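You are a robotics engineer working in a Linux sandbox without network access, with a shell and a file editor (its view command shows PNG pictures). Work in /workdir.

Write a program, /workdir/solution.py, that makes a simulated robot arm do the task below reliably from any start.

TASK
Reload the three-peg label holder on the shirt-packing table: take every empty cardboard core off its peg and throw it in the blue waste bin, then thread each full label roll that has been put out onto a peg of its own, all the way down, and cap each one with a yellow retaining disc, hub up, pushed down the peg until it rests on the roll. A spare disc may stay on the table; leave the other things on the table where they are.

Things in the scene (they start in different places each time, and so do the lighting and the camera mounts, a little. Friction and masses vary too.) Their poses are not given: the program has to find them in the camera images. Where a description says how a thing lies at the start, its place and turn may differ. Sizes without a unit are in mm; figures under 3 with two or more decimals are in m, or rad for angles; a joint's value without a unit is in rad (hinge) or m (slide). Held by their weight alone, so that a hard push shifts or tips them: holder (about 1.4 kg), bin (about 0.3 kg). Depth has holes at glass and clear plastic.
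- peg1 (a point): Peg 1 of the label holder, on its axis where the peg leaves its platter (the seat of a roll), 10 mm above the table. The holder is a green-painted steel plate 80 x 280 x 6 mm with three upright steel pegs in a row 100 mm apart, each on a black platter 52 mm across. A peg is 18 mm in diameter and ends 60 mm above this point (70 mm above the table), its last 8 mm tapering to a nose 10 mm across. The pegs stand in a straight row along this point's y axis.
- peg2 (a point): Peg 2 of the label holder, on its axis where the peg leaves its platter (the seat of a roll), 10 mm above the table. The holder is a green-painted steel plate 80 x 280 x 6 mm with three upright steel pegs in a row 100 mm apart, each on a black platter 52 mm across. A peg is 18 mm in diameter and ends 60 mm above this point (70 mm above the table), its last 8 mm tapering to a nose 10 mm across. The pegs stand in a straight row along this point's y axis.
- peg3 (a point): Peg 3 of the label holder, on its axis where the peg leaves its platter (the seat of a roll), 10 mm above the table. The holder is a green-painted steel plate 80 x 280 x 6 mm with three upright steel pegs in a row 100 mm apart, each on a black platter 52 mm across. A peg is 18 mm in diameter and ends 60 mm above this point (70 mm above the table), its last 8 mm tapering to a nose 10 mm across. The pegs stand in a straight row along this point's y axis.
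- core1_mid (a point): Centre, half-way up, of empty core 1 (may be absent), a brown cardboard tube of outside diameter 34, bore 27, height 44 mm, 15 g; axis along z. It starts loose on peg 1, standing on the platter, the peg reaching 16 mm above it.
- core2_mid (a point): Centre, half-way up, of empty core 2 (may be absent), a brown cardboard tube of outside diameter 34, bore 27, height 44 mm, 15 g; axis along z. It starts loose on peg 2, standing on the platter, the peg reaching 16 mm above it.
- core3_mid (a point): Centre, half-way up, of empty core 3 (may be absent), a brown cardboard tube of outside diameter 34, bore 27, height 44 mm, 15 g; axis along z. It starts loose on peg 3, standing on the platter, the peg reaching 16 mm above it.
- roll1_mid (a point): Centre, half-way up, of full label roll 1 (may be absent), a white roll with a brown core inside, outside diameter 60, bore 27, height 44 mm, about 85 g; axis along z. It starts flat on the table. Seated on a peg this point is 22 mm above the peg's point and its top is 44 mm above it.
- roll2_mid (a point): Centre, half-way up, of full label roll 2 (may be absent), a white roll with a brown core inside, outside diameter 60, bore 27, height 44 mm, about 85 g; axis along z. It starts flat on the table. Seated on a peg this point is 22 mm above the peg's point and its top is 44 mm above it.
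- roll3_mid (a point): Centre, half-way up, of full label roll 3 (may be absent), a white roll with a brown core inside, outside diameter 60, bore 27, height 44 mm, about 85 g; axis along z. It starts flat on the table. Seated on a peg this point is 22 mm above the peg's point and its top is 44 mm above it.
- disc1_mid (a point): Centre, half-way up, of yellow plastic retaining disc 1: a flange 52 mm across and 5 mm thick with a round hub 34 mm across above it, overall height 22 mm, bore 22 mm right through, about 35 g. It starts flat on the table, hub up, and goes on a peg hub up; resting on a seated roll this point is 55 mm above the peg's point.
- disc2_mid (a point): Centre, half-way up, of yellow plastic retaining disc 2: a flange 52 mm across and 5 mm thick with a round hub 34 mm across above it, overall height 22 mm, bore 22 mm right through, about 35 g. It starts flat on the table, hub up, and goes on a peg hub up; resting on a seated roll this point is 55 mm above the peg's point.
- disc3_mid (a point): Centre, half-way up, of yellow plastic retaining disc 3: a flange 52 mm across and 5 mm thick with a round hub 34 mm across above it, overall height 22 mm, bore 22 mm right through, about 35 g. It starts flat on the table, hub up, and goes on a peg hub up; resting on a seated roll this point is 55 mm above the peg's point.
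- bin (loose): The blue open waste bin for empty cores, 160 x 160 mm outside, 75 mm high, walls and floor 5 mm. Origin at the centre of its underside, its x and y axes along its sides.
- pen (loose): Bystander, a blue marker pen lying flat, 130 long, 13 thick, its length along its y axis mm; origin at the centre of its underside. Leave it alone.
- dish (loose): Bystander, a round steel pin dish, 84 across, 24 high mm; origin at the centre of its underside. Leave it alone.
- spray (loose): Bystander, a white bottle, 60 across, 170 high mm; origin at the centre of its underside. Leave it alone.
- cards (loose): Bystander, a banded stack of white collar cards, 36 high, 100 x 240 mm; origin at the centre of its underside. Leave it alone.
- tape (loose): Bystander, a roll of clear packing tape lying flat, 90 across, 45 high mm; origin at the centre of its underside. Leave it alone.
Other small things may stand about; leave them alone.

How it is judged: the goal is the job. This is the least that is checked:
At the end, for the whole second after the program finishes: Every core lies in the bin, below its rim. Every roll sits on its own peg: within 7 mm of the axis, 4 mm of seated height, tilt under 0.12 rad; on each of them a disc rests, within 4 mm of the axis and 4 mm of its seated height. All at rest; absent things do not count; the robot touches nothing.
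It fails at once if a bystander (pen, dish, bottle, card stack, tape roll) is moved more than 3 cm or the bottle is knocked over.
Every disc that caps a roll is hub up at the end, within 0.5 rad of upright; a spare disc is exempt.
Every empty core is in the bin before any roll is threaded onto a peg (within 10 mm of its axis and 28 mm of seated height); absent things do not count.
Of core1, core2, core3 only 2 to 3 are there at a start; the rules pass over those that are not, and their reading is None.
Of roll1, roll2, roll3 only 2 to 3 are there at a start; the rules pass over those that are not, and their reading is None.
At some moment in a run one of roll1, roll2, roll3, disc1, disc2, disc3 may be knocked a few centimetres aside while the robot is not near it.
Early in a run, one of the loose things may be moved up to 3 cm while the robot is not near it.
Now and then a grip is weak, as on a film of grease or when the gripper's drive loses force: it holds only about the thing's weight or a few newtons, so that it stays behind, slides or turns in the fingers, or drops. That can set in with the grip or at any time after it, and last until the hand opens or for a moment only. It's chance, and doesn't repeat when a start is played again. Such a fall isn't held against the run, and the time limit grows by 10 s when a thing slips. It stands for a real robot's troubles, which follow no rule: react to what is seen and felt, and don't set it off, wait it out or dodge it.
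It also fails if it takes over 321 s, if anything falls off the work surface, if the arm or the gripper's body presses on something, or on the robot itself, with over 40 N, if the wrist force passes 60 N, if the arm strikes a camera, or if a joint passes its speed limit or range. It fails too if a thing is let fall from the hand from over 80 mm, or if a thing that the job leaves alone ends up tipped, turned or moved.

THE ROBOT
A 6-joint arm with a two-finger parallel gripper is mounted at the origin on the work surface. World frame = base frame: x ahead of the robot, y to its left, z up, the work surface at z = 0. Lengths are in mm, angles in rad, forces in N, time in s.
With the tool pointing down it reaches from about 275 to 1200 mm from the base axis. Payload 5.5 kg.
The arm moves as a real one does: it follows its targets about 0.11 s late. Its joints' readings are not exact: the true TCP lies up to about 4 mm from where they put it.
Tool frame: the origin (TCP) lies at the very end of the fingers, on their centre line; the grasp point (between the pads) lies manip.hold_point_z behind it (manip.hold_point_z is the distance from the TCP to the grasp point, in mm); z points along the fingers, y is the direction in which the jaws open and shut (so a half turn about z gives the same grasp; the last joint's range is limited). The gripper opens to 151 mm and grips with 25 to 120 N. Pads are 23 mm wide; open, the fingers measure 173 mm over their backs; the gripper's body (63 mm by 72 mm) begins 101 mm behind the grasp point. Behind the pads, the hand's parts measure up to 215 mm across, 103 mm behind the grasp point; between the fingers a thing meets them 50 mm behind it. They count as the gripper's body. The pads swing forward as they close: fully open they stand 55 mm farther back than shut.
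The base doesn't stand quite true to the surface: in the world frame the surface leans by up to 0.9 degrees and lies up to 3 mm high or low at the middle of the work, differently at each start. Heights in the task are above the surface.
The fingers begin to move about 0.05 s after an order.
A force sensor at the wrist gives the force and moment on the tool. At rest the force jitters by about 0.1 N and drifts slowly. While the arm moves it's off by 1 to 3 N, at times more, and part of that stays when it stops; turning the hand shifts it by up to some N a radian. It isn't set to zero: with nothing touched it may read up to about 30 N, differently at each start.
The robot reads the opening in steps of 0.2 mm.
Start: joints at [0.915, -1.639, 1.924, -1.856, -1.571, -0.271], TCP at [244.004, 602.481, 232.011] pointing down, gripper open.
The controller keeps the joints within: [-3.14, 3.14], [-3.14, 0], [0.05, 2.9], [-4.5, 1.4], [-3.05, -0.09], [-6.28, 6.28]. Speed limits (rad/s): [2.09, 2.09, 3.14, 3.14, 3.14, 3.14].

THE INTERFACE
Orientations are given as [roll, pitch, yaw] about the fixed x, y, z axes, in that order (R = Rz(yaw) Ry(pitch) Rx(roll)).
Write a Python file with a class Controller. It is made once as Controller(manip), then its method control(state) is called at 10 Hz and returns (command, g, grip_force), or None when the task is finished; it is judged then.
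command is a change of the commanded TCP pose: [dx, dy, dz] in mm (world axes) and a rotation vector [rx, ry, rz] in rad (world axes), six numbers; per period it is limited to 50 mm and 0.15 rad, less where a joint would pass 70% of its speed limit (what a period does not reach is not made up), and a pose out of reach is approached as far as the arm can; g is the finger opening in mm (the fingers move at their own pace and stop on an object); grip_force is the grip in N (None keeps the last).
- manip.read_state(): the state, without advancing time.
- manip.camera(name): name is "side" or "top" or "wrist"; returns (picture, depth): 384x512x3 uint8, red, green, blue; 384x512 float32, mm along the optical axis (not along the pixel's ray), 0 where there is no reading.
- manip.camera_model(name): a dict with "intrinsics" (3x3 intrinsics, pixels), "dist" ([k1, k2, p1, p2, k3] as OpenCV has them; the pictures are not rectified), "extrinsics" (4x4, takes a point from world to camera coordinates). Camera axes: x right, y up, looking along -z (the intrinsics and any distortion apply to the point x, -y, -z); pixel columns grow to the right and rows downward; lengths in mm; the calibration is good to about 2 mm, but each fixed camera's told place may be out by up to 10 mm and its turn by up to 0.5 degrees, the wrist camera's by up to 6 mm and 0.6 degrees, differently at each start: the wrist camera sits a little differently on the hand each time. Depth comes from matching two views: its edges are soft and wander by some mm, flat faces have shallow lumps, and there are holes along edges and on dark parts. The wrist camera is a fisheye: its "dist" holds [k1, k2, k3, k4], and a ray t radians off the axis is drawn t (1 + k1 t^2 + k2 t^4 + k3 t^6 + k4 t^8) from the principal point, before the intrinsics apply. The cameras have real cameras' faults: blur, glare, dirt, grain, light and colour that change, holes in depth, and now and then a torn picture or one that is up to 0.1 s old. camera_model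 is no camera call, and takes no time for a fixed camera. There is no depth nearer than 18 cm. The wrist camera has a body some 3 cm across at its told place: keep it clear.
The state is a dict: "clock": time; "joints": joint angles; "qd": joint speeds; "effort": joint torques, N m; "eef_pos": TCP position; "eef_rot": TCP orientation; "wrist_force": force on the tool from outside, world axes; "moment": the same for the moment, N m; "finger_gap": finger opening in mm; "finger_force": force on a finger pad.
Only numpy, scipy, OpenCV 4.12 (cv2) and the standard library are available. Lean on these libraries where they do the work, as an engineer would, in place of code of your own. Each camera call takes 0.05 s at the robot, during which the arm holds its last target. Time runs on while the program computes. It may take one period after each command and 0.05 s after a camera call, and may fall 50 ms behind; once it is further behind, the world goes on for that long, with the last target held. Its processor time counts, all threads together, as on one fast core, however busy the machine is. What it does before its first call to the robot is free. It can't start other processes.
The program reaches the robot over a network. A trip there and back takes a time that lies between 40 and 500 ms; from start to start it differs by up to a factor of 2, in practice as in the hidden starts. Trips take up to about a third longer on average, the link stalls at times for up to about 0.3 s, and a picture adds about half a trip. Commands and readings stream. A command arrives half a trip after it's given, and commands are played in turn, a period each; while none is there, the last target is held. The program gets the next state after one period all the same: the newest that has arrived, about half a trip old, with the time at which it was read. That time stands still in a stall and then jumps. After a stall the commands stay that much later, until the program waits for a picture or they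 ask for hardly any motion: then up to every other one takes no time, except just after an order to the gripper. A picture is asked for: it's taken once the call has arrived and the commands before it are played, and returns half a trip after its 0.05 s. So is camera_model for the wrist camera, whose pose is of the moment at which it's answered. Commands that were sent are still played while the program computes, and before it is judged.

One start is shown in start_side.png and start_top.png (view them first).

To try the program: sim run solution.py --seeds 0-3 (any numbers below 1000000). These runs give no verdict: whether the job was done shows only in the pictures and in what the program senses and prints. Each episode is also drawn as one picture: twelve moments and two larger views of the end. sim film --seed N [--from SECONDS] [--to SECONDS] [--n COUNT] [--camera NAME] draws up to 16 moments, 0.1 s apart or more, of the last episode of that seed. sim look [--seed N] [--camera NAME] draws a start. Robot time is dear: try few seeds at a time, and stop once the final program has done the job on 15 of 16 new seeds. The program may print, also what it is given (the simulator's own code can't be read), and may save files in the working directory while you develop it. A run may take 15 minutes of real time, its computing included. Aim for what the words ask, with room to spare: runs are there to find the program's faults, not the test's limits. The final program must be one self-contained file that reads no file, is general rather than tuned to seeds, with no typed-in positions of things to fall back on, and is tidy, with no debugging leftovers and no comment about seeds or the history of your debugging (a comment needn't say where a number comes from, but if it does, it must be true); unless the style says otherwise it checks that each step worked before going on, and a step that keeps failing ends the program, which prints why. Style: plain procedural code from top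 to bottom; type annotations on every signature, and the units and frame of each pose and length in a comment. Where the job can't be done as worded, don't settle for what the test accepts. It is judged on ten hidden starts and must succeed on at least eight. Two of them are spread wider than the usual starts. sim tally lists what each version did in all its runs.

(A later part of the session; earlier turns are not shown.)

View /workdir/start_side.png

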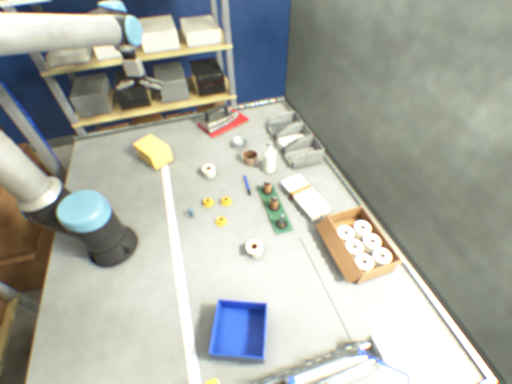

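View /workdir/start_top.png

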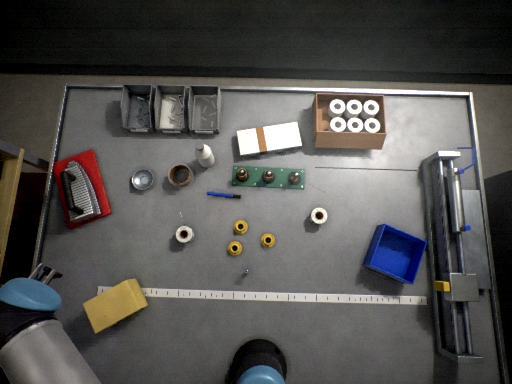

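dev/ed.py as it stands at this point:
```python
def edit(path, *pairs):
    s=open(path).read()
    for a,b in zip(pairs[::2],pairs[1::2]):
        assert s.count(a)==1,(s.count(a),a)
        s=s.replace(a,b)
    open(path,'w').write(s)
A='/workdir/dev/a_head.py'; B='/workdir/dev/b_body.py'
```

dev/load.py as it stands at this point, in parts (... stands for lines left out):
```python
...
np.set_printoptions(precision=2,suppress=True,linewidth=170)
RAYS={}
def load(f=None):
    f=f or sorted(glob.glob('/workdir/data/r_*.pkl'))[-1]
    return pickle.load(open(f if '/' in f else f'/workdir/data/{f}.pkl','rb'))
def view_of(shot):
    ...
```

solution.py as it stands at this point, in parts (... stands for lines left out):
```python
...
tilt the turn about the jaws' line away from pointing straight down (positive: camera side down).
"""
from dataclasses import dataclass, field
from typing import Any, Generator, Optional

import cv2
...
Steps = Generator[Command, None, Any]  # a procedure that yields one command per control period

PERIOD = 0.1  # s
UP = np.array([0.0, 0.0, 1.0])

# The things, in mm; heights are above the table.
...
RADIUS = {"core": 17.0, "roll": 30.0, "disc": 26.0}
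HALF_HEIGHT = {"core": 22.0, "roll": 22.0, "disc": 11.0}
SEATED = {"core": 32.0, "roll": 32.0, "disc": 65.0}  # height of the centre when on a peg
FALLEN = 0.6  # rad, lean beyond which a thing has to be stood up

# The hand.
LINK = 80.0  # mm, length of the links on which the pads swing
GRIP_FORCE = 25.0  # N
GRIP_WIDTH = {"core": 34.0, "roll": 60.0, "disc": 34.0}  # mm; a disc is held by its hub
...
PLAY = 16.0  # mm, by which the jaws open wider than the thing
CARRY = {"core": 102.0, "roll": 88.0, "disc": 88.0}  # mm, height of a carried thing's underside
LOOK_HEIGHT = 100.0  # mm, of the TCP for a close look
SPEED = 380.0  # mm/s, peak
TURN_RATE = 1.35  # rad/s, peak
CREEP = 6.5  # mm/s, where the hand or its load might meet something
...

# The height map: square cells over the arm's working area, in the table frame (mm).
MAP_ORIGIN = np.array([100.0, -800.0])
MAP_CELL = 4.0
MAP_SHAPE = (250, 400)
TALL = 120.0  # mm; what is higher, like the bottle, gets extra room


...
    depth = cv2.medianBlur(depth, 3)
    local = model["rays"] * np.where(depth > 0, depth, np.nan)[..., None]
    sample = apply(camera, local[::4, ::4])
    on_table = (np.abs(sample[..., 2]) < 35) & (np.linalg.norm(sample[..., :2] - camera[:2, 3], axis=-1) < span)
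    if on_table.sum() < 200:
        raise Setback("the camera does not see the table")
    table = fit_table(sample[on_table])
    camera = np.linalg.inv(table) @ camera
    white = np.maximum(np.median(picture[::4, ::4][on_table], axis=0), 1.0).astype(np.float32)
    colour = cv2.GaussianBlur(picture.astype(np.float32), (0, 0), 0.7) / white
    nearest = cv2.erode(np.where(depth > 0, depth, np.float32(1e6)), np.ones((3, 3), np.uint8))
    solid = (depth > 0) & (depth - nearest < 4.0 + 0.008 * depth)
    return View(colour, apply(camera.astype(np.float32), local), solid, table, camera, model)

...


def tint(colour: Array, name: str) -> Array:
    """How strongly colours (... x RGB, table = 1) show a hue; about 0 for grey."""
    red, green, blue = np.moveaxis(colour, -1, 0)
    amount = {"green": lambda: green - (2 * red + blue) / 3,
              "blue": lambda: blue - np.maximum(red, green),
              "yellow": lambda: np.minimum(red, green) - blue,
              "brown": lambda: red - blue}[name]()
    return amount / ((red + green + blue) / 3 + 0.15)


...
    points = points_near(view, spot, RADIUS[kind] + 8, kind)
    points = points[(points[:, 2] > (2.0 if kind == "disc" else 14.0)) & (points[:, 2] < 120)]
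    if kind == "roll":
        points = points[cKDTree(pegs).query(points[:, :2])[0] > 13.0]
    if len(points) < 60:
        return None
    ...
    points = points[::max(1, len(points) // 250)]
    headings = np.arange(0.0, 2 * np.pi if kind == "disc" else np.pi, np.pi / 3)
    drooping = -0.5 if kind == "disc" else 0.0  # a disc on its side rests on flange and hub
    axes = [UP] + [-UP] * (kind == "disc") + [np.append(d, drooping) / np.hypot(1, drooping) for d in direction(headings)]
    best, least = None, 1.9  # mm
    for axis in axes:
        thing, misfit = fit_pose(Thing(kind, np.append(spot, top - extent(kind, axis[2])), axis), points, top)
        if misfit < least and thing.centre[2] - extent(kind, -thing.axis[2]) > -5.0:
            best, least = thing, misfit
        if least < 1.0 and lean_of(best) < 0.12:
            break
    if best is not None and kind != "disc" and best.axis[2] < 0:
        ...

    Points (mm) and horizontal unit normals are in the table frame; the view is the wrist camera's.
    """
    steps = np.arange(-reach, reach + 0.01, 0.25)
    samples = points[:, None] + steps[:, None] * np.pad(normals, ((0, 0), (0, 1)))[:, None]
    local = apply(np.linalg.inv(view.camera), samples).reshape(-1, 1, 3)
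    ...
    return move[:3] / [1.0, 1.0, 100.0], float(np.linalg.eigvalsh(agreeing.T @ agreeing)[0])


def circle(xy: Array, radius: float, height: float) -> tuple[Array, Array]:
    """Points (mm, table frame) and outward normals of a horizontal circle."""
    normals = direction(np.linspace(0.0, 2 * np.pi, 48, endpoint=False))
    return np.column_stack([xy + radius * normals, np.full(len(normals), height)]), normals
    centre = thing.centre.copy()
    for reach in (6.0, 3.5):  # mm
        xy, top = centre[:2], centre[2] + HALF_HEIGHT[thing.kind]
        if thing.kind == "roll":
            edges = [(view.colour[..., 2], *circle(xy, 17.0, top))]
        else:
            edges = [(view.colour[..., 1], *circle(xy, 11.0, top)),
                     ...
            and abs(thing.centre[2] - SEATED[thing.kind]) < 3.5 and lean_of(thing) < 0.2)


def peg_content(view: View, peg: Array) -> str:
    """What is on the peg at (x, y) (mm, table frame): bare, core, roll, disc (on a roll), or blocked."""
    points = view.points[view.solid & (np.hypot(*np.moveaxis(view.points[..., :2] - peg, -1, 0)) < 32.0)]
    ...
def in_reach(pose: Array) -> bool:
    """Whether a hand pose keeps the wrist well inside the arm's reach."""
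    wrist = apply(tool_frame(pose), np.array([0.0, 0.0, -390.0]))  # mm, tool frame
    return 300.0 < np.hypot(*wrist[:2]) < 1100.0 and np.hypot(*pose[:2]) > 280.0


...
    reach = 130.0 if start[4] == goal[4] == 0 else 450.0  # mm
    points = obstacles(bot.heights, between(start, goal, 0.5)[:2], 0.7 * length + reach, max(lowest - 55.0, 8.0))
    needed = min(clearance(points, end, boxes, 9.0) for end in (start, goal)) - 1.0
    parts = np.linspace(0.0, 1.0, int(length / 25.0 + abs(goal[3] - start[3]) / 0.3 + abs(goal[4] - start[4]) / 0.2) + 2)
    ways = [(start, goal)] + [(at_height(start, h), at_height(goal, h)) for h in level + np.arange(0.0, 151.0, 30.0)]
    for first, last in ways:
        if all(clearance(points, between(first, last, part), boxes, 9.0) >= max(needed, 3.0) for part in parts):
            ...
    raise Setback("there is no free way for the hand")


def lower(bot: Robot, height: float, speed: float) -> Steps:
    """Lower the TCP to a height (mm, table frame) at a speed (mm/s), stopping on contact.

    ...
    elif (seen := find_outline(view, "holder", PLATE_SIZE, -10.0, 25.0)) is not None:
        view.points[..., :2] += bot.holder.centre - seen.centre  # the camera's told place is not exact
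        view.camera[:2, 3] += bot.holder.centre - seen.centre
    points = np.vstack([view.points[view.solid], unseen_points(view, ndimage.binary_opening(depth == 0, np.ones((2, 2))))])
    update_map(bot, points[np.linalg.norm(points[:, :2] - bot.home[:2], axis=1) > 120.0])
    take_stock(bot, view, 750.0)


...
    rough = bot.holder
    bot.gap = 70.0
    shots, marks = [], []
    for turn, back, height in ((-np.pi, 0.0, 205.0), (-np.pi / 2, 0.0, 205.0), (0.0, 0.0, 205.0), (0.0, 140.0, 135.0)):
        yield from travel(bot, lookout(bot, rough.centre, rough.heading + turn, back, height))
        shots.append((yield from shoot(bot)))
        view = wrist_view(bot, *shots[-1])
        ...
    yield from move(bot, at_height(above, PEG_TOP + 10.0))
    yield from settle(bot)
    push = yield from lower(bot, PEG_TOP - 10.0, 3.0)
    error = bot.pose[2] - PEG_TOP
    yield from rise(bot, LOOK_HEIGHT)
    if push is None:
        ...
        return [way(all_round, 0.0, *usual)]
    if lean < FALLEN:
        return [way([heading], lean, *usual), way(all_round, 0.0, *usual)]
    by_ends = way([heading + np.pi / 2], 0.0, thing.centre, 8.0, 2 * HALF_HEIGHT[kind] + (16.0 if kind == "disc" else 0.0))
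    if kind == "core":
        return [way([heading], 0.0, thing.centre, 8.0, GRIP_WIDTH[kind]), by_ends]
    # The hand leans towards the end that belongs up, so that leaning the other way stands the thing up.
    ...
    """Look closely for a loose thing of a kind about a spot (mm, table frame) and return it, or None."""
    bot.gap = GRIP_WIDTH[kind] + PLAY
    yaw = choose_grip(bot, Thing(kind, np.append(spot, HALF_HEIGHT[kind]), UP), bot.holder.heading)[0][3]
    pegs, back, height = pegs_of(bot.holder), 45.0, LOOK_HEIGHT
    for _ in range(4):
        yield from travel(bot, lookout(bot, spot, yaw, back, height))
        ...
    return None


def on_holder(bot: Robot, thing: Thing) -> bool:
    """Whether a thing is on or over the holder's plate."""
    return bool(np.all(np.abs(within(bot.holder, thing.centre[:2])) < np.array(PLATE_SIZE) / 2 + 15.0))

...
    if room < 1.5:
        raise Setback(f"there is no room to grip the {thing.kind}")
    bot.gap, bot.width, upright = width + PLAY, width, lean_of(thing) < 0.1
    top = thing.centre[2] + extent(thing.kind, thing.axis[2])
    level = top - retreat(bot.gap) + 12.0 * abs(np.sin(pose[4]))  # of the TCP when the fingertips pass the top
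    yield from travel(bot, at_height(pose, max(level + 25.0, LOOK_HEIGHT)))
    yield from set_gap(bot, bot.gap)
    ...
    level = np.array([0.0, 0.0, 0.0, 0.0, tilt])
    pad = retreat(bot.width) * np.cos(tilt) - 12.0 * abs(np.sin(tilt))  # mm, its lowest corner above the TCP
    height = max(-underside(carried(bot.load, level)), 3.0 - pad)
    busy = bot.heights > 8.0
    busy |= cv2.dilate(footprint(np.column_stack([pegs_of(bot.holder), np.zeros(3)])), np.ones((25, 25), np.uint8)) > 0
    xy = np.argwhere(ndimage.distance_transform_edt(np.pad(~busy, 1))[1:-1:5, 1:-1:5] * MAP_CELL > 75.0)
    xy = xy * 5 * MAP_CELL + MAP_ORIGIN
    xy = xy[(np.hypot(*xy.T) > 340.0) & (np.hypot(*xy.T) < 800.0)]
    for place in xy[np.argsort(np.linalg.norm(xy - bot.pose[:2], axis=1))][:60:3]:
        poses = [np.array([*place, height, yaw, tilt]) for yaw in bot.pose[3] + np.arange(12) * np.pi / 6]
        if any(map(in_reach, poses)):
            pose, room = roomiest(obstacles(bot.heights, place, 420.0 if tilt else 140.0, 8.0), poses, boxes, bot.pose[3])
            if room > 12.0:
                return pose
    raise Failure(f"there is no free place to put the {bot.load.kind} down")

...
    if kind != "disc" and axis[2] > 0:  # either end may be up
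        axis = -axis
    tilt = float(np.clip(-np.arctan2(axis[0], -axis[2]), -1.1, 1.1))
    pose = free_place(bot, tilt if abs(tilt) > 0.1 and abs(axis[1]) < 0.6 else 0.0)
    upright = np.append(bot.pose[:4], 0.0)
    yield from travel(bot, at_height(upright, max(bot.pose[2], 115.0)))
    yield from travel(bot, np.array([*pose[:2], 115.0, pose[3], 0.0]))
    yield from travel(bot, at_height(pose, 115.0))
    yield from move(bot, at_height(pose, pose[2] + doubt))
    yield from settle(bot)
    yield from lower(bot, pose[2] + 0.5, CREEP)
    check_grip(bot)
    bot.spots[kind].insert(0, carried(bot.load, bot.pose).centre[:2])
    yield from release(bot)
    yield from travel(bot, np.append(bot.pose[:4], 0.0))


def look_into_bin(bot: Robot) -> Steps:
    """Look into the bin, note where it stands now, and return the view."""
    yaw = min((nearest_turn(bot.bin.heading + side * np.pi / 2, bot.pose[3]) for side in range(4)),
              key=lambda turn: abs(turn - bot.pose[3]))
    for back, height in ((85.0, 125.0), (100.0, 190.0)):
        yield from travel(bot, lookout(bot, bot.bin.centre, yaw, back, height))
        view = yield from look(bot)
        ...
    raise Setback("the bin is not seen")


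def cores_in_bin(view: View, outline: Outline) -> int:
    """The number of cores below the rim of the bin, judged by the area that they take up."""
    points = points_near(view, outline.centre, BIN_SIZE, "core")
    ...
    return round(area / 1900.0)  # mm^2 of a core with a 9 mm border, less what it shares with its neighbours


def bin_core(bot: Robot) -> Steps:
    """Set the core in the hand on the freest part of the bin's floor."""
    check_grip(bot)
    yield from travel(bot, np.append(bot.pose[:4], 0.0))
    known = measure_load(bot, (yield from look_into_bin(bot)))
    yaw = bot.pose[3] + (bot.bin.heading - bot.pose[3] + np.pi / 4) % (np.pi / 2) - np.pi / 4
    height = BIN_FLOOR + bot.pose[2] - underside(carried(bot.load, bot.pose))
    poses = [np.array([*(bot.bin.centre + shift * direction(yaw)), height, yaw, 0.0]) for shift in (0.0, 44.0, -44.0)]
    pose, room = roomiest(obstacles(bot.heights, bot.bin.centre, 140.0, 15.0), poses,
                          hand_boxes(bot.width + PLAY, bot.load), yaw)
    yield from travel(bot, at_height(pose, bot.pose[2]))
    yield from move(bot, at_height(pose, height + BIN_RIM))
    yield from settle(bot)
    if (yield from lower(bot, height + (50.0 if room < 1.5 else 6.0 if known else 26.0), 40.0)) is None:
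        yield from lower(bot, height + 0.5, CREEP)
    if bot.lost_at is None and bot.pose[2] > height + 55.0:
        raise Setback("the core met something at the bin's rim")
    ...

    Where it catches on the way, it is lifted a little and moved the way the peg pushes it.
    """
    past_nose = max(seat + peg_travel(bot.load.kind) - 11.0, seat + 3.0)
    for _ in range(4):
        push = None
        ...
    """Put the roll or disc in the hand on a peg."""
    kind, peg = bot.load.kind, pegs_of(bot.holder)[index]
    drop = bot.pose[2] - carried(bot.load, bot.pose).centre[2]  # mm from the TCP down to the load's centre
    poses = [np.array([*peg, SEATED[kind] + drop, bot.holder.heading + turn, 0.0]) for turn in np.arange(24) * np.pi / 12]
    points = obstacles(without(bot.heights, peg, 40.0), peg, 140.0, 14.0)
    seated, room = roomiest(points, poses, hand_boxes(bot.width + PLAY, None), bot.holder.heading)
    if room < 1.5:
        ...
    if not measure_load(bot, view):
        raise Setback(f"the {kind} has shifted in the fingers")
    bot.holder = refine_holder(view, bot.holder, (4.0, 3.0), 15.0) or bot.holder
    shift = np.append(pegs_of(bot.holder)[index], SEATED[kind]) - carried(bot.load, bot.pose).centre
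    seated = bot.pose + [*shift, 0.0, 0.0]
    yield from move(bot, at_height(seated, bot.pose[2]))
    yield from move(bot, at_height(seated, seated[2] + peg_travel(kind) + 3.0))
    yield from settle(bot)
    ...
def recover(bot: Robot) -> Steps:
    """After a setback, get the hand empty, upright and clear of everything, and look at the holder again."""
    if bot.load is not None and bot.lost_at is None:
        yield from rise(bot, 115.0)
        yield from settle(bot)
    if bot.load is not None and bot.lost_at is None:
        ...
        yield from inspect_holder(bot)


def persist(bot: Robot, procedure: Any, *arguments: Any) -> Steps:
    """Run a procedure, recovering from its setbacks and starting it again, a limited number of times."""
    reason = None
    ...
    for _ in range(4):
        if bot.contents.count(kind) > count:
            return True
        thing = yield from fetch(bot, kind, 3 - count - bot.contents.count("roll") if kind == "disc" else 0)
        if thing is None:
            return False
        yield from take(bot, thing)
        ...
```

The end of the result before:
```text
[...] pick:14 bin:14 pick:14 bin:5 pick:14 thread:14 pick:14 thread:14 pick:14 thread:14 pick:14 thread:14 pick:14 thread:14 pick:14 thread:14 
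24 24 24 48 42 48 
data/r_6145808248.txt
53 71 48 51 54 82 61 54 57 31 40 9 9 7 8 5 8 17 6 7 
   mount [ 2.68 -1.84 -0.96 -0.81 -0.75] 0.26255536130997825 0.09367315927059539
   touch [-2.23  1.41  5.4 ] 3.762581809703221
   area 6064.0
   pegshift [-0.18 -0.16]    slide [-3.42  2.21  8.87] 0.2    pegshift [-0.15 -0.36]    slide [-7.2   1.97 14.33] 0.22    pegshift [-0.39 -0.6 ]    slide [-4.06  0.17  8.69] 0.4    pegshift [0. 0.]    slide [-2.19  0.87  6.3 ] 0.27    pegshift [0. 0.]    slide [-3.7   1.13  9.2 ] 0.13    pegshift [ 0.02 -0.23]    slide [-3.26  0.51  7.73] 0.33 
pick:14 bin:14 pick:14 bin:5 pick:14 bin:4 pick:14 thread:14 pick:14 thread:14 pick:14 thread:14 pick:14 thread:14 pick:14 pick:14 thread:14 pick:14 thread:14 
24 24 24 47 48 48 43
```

```bash
cd /workdir/dev; python3 - <<'E'
from ed import *
s=open(A).read(); a=s.index('def peg_content')
s=s[:a]+'''def solid_near(view: View, xy: Array, radius: float) -> Array:
    """The trustworthy points (mm, table frame) within radius (mm) of xy."""
    points = view.points[view.solid]
    return points[np.linalg.norm(points[:, :2] - xy, axis=1) < radius]


def peg_content(view: View, peg: Array) -> str:
    """What is on the peg at (x, y) (mm, table frame): bare, core, roll, disc (on a roll), or blocked."""
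    points = solid_near(view, peg, 32.0)
    if len(points) < 150:
        raise Setback("a peg is not seen")
    radius, height = np.linalg.norm(points[:, :2] - peg, axis=1), points[:, 2]  # mm
    raised = (height > 22.0) & (height < 120.0)
    close, wide = raised & (radius > 13.5) & (radius < 20.0), raised & (radius > 24.0)
    #DEV print('   peg', len(points), round(close.mean(),3), round(wide.mean(),3), round((points_near(view, peg, 28.0, "disc")[:, 2] > 57.0).sum()/len(points),3))
    if wide.mean() > 0.05:
        capped = (points_near(view, peg, 28.0, "disc")[:, 2] > 57.0).sum() > 0.15 * len(points)
        kind = "disc" if capped else "roll"
        return kind if is_seated(fit_thing(view, kind, peg, peg[None]), peg) else "blocked"
    if close.mean() > 0.06:
        return "core" if np.percentile(height[close], 80) > 42.0 else "blocked"
    return "bare"


def cores_in_bin(view: View, outline: Outline) -> int:
    """The number of cores below the rim of the bin, judged by the area that they take up."""
    points = solid_near(view, outline.centre, BIN_SIZE)
    inside = np.abs(within(outline, points[:, :2])).max(axis=1) < BIN_SIZE / 2 - 13.0  # mm, clear of the walls
    covered = footprint(points[inside & (points[:, 2] > 18.0) & (points[:, 2] < BIN_RIM)])
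    area = (ring_mean(covered, 0.0, 9.0) > 0.01).sum() * MAP_CELL ** 2
    #DEV print('   area', area)
    return round(area / 1900.0)  # mm^2 of a core with a 9 mm border, less what it shares with its neighbours
'''
open(A,'w').write(s)
s=open(B).read(); a=s.index('def cores_in_bin'); b=s.index('def bin_core'); open(B,'w').write(s[:a]+s[b:])
edit(A,'''    amount = {"green": lambda: green - (2 * red + blue) / 3,
              "blue": lambda: blue - np.maximum(red, green),
              "yellow": lambda: np.minimum(red, green) - blue,
              "brown": lambda: red - blue}[name]()
''','''    if name == "green":
        amount = green - (2 * red + blue) / 3
    elif name == "blue":
        amount = blue - np.maximum(red, green)
    elif name == "yellow":
        amount = np.minimum(red, green) - blue
    else:
        amount = red - blue
''','show a hue; about 0 for grey','show green, blue, yellow or brown; about 0 for grey',
'from typing import Any, Generator, Optional','from typing import Any, Callable, Generator, Optional',
'LINK = 80.0  # mm, length of the links on which the pads swing','LINK = 80.0  # mm, radius of the arc on which the pads swing',
'''    axes = [UP] + [-UP] * (kind == "disc") + [np.append(d, drooping) / np.hypot(1, drooping) for d in direction(headings)]
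''','''    axes = [UP, -UP] if kind == "disc" else [UP]
    axes += [np.append(side, drooping) / np.hypot(1, drooping) for side in direction(headings)]
''','''FALLEN = 0.6''','''UPRIGHT = 0.1  # rad, lean within which a thing stands straight
FALLEN = 0.6''','lean_of(best) < 0.12','lean_of(best) < UPRIGHT',
'MAP_CELL = 4.0\nMAP_SHAPE = (250, 400)\n','MAP_CELL = 4.0\nMAP_SHAPE = (250, 400)  # cells\n',
'UP = np.array([0.0, 0.0, 1.0])','UP = np.array([0.0, 0.0, 1.0])  # table frame',
'''    white = np.maximum''','''    white = np.maximum''',
'depth - nearest < 4.0 + 0.008 * depth)','depth - nearest < 4.0 + 0.008 * depth)  # mm',
'''    on_table = (np.abs(sample[..., 2]) < 35) & (np.linalg.norm(sample[..., :2] - camera[:2, 3], axis=-1) < span)
''','''    level = np.abs(sample[..., 2]) < 35.0  # mm, world frame
    on_table = level & (np.linalg.norm(sample[..., :2] - camera[:2, 3], axis=-1) < span)
''','points[cKDTree(pegs).query(points[:, :2])[0] > 13.0]','points[cKDTree(pegs).query(points[:, :2])[0] > 13.0]  # mm; a peg is as colourless as a roll',
'steps = np.arange(-reach, reach + 0.01, 0.25)','steps = np.arange(-reach, reach + 0.01, 0.25)  # mm',
'''def circle(xy: Array, radius: float, height: float) -> tuple[Array, Array]:
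    """Points (mm, table frame) and outward normals of a horizontal circle."""''','''def circle(xy: Array, radius: float, height: float) -> tuple[Array, Array]:
    """Points and outward normals of a horizontal circle; all mm, table frame."""''',
'''        if thing.kind == "roll":
            edges = [(view''','''        if thing.kind == "roll":  # the rim of its core; for a disc, those of its bore and its flange (mm)
            edges = [(view''')
import re
s=open(B).read(); s=re.sub(r'(lean_of\(\w+\)|lean) ([<>]) 0\.1\b',r'\1 \2 UPRIGHT',s); s=s.replace('abs(tilt) > 0.1 and abs(axis[1]) < 0.6','abs(tilt) > UPRIGHT and abs(axis[1]) < 0.6')
s=s.replace('''    yield from travel(bot, np.append(bot.pose[:4], 0.0))
''','''    yield from straighten(bot)
''')
open(B,'w').write(s)
edit(B,'def lower(','''def straighten(bot: Robot) -> Steps:
    """Point the hand straight down where it is."""
    if bot.pose[4] != 0.0:
        yield from travel(bot, np.append(bot.pose[:4], 0.0))


def lower(''','procedure: Any,','procedure: Callable[..., Steps],',
'return 300.0 < np.hypot(*wrist[:2]) < 1100.0 and np.hypot(*pose[:2]) > 280.0','return 283.0 + 25.0 * abs(pose[4]) < np.hypot(*wrist[:2]) < 1100.0 and np.hypot(*pose[:2]) > 283.0  # mm',
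'''    parts = np.linspace(0.0, 1.0, int(length / 25.0 + abs(goal[3] - start[3]) / 0.3 + abs(goal[4] - start[4]) / 0.2) + 2)
''','''    stride = np.array([25.0, 25.0, 25.0, 0.3, 0.2])  # mm and rad between the poses that are checked
    parts = np.linspace(0.0, 1.0, int((np.abs(goal - start) / stride).sum()) + 2)
''','''    points = np.vstack([view.points[view.solid], unseen_points(view, ndimage.binary_opening(depth == 0, np.ones((2, 2))))])
    update_map(bot, points[np.linalg.norm(points[:, :2] - bot.home[:2], axis=1) > 120.0])
''','''    holes = ndimage.binary_opening(depth == 0, np.ones((2, 2)))
    points = np.vstack([view.points[view.solid], unseen_points(view, holes)])
    update_map(bot, points[np.linalg.norm(points[:, :2] - bot.home[:2], axis=1) > 120.0])  # mm; not the hand
''','''    by_ends = way([heading + np.pi / 2], 0.0, thing.centre, 8.0, 2 * HALF_HEIGHT[kind] + (16.0 if kind == "disc" else 0.0))
''','''    length = 38.0 if kind == "disc" else 2 * HALF_HEIGHT[kind]  # mm, as it lies; a disc lies aslant
    by_ends = way([heading + np.pi / 2], 0.0, thing.centre, 8.0, length)
''','''            pose, room = roomiest(obstacles(bot.heights, place, 420.0 if tilt else 140.0, 8.0), poses, boxes, bot.pose[3])
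            if room > 12.0:
''','''            points = obstacles(bot.heights, place, 420.0 if tilt else 140.0, 8.0)
            pose, room = roomiest(points, poses, boxes, bot.pose[3])
            if room > 12.0:  # mm
''','''    poses = [np.array([*peg, SEATED[kind] + drop, bot.holder.heading + turn, 0.0]) for turn in np.arange(24) * np.pi / 12]
''','''    yaws = bot.holder.heading + np.arange(24) * np.pi / 12
    poses = [np.array([*peg, SEATED[kind] + drop, yaw, 0.0]) for yaw in yaws]
''','''    busy = bot.heights > 8.0
    busy |= cv2.dilate(footprint(np.column_stack([pegs_of(bot.holder), np.zeros(3)])), np.ones((25, 25), np.uint8)) > 0
    xy = np.argwhere(ndimage.distance_transform_edt(np.pad(~busy, 1))[1:-1:5, 1:-1:5] * MAP_CELL > 75.0)
    xy = xy * 5 * MAP_CELL + MAP_ORIGIN
    xy = xy[(np.hypot(*xy.T) > 340.0) & (np.hypot(*xy.T) < 800.0)]
''','''    space = ndimage.distance_transform_edt(bot.heights < 8.0) * MAP_CELL  # mm to the nearest thing
    xy = np.argwhere(space[::5, ::5] > 75.0) * 5 * MAP_CELL + MAP_ORIGIN  # mm, table frame
    off_plate = np.any(np.abs(within(bot.holder, xy)) > np.array(PLATE_SIZE) / 2 + 75.0, axis=1)
    xy = xy[off_plate & (np.hypot(*xy.T) > 340.0) & (np.hypot(*xy.T) < 800.0)]
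''','''    upright = np.append(bot.pose[:4], 0.0)
    yield from travel(bot, at_height(upright, max(bot.pose[2], 115.0)))
    yield from travel(bot, np.array([*pose[:2], 115.0, pose[3], 0.0]))
    yield from travel(bot, at_height(pose, 115.0))
''','''    yield from rise(bot, SWING_HEIGHT)
    yield from straighten(bot)
    yield from travel(bot, np.array([*pose[:2], SWING_HEIGHT, pose[3], 0.0]))
    yield from travel(bot, at_height(pose, SWING_HEIGHT))
''','yield from rise(bot, 115.0)','yield from rise(bot, SWING_HEIGHT)',
'''        thing = yield from fetch(bot, kind, 3 - count - bot.contents.count("roll") if kind == "disc" else 0)
''','''        spares = 3 - count - bot.contents.count("roll") if kind == "disc" else 0
        thing = yield from fetch(bot, kind, spares)
''','''    if (yield from lower(bot, height + (50.0 if room < 1.5 else 6.0 if known else 26.0), 40.0)) is None:
''','''    doubt = 50.0 if room < 1.5 else 6.0 if known else 26.0  # mm above the floor at which it might touch
    if (yield from lower(bot, height + doubt, 40.0)) is None:
''','''    height = BIN_FLOOR + bot.pose[2] - underside(carried(bot.load, bot.pose))
''','''    height = BIN_FLOOR + bot.pose[2] - underside(carried(bot.load, bot.pose))  # mm, of the TCP, table frame
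''','for back, height in ((85.0, 125.0), (100.0, 190.0)):','for back, height in ((85.0, 125.0), (100.0, 190.0)):  # mm',
'pegs, back, height = pegs_of(bot.holder), 45.0, LOOK_HEIGHT','pegs, back, height = pegs_of(bot.holder), 45.0, LOOK_HEIGHT  # mm, table frame',
'seat + peg_travel(bot.load.kind) - 11.0, seat + 3.0)','seat + peg_travel(bot.load.kind) - 11.0, seat + 3.0)  # mm, table frame',
'''    for turn, back, height in ((-np.pi, 0.0, 205.0), (-np.pi / 2, 0.0, 205.0), (0.0, 0.0, 205.0), (0.0, 140.0, 135.0)):
''','''    stations = ((-np.pi, 0.0, 205.0), (-np.pi / 2, 0.0, 205.0), (0.0, 0.0, 205.0), (0.0, 140.0, 135.0))
    for turn, back, height in stations:  # rad from the holder's heading, mm behind its centre, mm above the table
''','error = bot.pose[2] - PEG_TOP','error = bot.pose[2] - PEG_TOP  # mm, table frame',
'''    level = top - retreat(bot.gap) + 12.0 * abs(np.sin(pose[4]))  # of the TCP when the fingertips pass the top''',
'''    level = top - retreat(bot.gap) + 12.0 * abs(np.sin(pose[4]))  # mm, of the TCP when the fingertips pass the top''',
'top = thing.centre[2] + extent(thing.kind, thing.axis[2])\n','top = thing.centre[2] + extent(thing.kind, thing.axis[2])  # mm, table frame\n',
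'''def on_holder(bot: Robot, thing: Thing) -> bool:
    """Whether a thing is on or over the holder's plate."""''','''def on_holder(bot: Robot, thing: Thing) -> bool:
    """Whether a thing's centre is over the holder's plate or within 15 mm of it."""''',
'''    shift = np.append(pegs_of(bot.holder)[index], SEATED[kind]) - carried(bot.load, bot.pose).centre
    seated = bot.pose + [*shift, 0.0, 0.0]
''','''    shift = np.append(pegs_of(bot.holder)[index], SEATED[kind]) - carried(bot.load, bot.pose).centre
    seated = bot.pose + [*shift, 0.0, 0.0]  # hand pose with the load on its seat, table frame
''')
edit(A,'SPEED = 380.0','SWING_HEIGHT = 115.0  # mm, of the TCP while a loaded hand leans over\nSPEED = 380.0')
E
cd ..; python3 dev/build.py; awk 'length>120{print FILENAME":"FNR": "length}' solution.py; python3 - <<'E' | grep -v -E 'spot|outline|fit|holder' | tr '\n' ' ' | sed 's/  */ /g; s/@/\n/g'
exec(open('dev/load.py').read())
import re
for f in sorted(glob.glob('data/r_*.pkl')):
    S,L,H=load(f); T=open(f[:-3]+'txt').read().split('\n')
    hs=[l for l in T if l.startswith('   holder')]; m=re.findall(r'-?\d+\.?\d*',hs[-1]); h=Outline(np.array([float(m[0]),float(m[1])]),float(m[2]))
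    for s in S:
        if s[0]=='wrist' and s[3] is None and abs(within(h,s[2][:2])[0]+140)<4 and abs(within(h,s[2][:2])[1])<5 and s[2][2]>130:
            v=view_of(s); hh=refine_holder(v,h,(6,3.5),7) or h; print([peg_content(v,p) for p in pegs_of(hh)],'@')
        elif s[0]=='wrist' and s[2][1]<-300:
            v=view_of(s); b=find_outline(v,'bin',(160,160),62,85)
            if b and 70<np.linalg.norm(b.centre-s[2][:2])<100: print(cores_in_bin(v,b),'load' if s[3] else '','@')
E
```

```text
 peg 849 0.0 0.0 0.014 peg 696 0.184 0.0 0.003 peg 735 0.231 0.0 0.0 ['bare', 'core', 'core'] 
 area 0.0 0 load 
 area 2272.0 1 load 
 area 4432.0 2 
 peg 871 0.0 0.0 0.013 peg 839 0.0 0.0 0.001 peg 754 0.0 0.0 0.0 ['bare', 'bare', 'bare'] 
 peg 1053 0.275 0.365 0.0 peg 860 0.0 0.0 0.0 peg 753 0.0 0.0 0.0 ['roll', 'bare', 'bare'] 
 peg 1047 0.269 0.37 0.002 peg 1089 0.258 0.378 0.0 peg 750 0.0 0.0 0.0 ['roll', 'roll', 'bare'] 
 peg 968 0.211 0.36 0.796 peg 1073 0.263 0.373 0.0 peg 752 0.0 0.0 0.0 ['disc', 'roll', 'bare'] 
 peg 970 0.21 0.369 0.809 peg 997 0.208 0.373 0.772 peg 757 0.0 0.0 0.0 ['disc', 'disc', 'bare'] 
 peg 726 0.187 0.0 0.0 peg 707 0.204 0.0 0.0 peg 746 0.0 0.0 0.0 ['core', 'core', 'bare'] 
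 area 2272.0 1 load 
 area 4480.0 2 
 peg 875 0.0 0.0 0.0 peg 837 0.0 0.0 0.0 peg 742 0.0 0.0 0.0 ['bare', 'bare', 'bare'] 
 peg 1059 0.263 0.381 0.0 peg 841 0.0 0.0 0.0 peg 730 0.0 0.0 0.0 ['roll', 'bare', 'bare'] 
 peg 1031 0.274 0.373 0.0 peg 1032 0.269 0.364 0.0 peg 740 0.0 0.0 0.0 ['roll', 'roll', 'bare'] 
 peg 1047 0.272 0.38 0.0 peg 1052 0.261 0.377 0.0 peg 904 0.209 0.415 0.0 ['roll', 'roll', 'roll'] 
 peg 1007 0.201 0.379 0.693 peg 1063 0.251 0.384 0.0 peg 973 0.196 0.427 0.0 ['disc', 'roll', 'roll'] 
 peg 977 0.203 0.365 0.701 peg 955 0.215 0.387 0.669 peg 988 0.191 0.431 0.0 ['disc', 'disc', 'roll'] 
 peg 983 0.2 0.373 0.692 peg 976 0.217 0.38 0.668 peg 907 0.233 0.394 0.593 ['disc', 'disc', 'disc'] 
 peg 738 0.184 0.0 0.0 peg 845 0.0 0.0 0.0 peg 749 0.21 0.0 0.0 ['core', 'bare', 'core'] 
 area 0.0 0 load 
 area 2352.0 1 load 
 area 4512.0 2 
 peg 860 0.0 0.0 0.007 peg 825 0.0 0.0 0.0 peg 747 0.0 0.0 0.0 ['bare', 'bare', 'bare'] 
 peg 935 0.298 0.339 0.0 peg 814 0.0 0.0 0.0 peg 743 0.0 0.0 0.0 ['roll', 'bare', 'bare'] 
 peg 735 0.279 0.369 0.0 peg 961 0.268 0.376 0.0 peg 743 0.0 0.0 0.0 ['roll', 'roll', 'bare'] 
 peg 1026 0.275 0.363 0.0 peg 983 0.273 0.36 0.0 peg 902 0.207 0.384 0.0 ['roll', 'roll', 'roll'] 
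 peg 896 0.228 0.364 0.696 peg 991 0.267 0.371 0.0 peg 707 0.165 0.412 0.0 ['disc', 'roll', 'roll'] 
 peg 872 0.209 0.401 0.651 peg 895 0.2 0.379 0.673 peg 828 0.21 0.364 0.0 ['disc', 'disc', 'roll'] 
 peg 947 0.212 0.369 0.678 peg 913 0.248 0.335 0.709 peg 852 0.275 0.312 0.575 ['disc', 'disc', 'disc'] 
 peg 733 0.169 0.0 0.0 peg 712 0.188 0.0 0.007 peg 717 0.222 0.0 0.0 ['core', 'core', 'core'] 
 area 0.0 0 load 
 area 2352.0 1 load 
 area 4448.0 2 load 
 area 6544.0 3 
 peg 841 0.0 0.0 0.002 peg 822 0.0 0.0 0.0 peg 736 0.0 0.0 0.0 ['bare', 'bare', 'bare'] 
 peg 1007 0.272 0.371 0.0 peg 822 0.0 0.0 0.0 peg 732 0.0 0.0 0.0 ['roll', 'bare', 'bare'] 
 peg 1011 0.275 0.369 0.001 peg 1042 0.267 0.363 0.0 peg 733 0.0 0.0 0.0 ['roll', 'roll', 'bare'] 
 peg 1044 0.261 0.402 0.003 peg 1035 0.263 0.37 0.001 peg 989 0.202 0.413 0.0 ['roll', 'roll', 'roll'] 
 peg 944 0.203 0.379 0.749 peg 1040 0.263 0.37 0.0 peg 987 0.202 0.417 0.0 ['disc', 'roll', 'roll'] 
 peg 923 0.206 0.384 0.725 peg 1048 0.262 0.378 0.0 peg 966 0.203 0.42 0.0 ['disc', 'roll', 'roll'] 
 peg 925 0.211 0.379 0.744 peg 985 0.208 0.384 0.607 peg 975 0.198 0.426 0.0 ['disc', 'disc', 'roll'] 
 peg 956 0.208 0.383 0.69 peg 970 0.206 0.387 0.66 peg 940 0.237 0.391 0.522 ['disc', 'disc', 'disc']
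```

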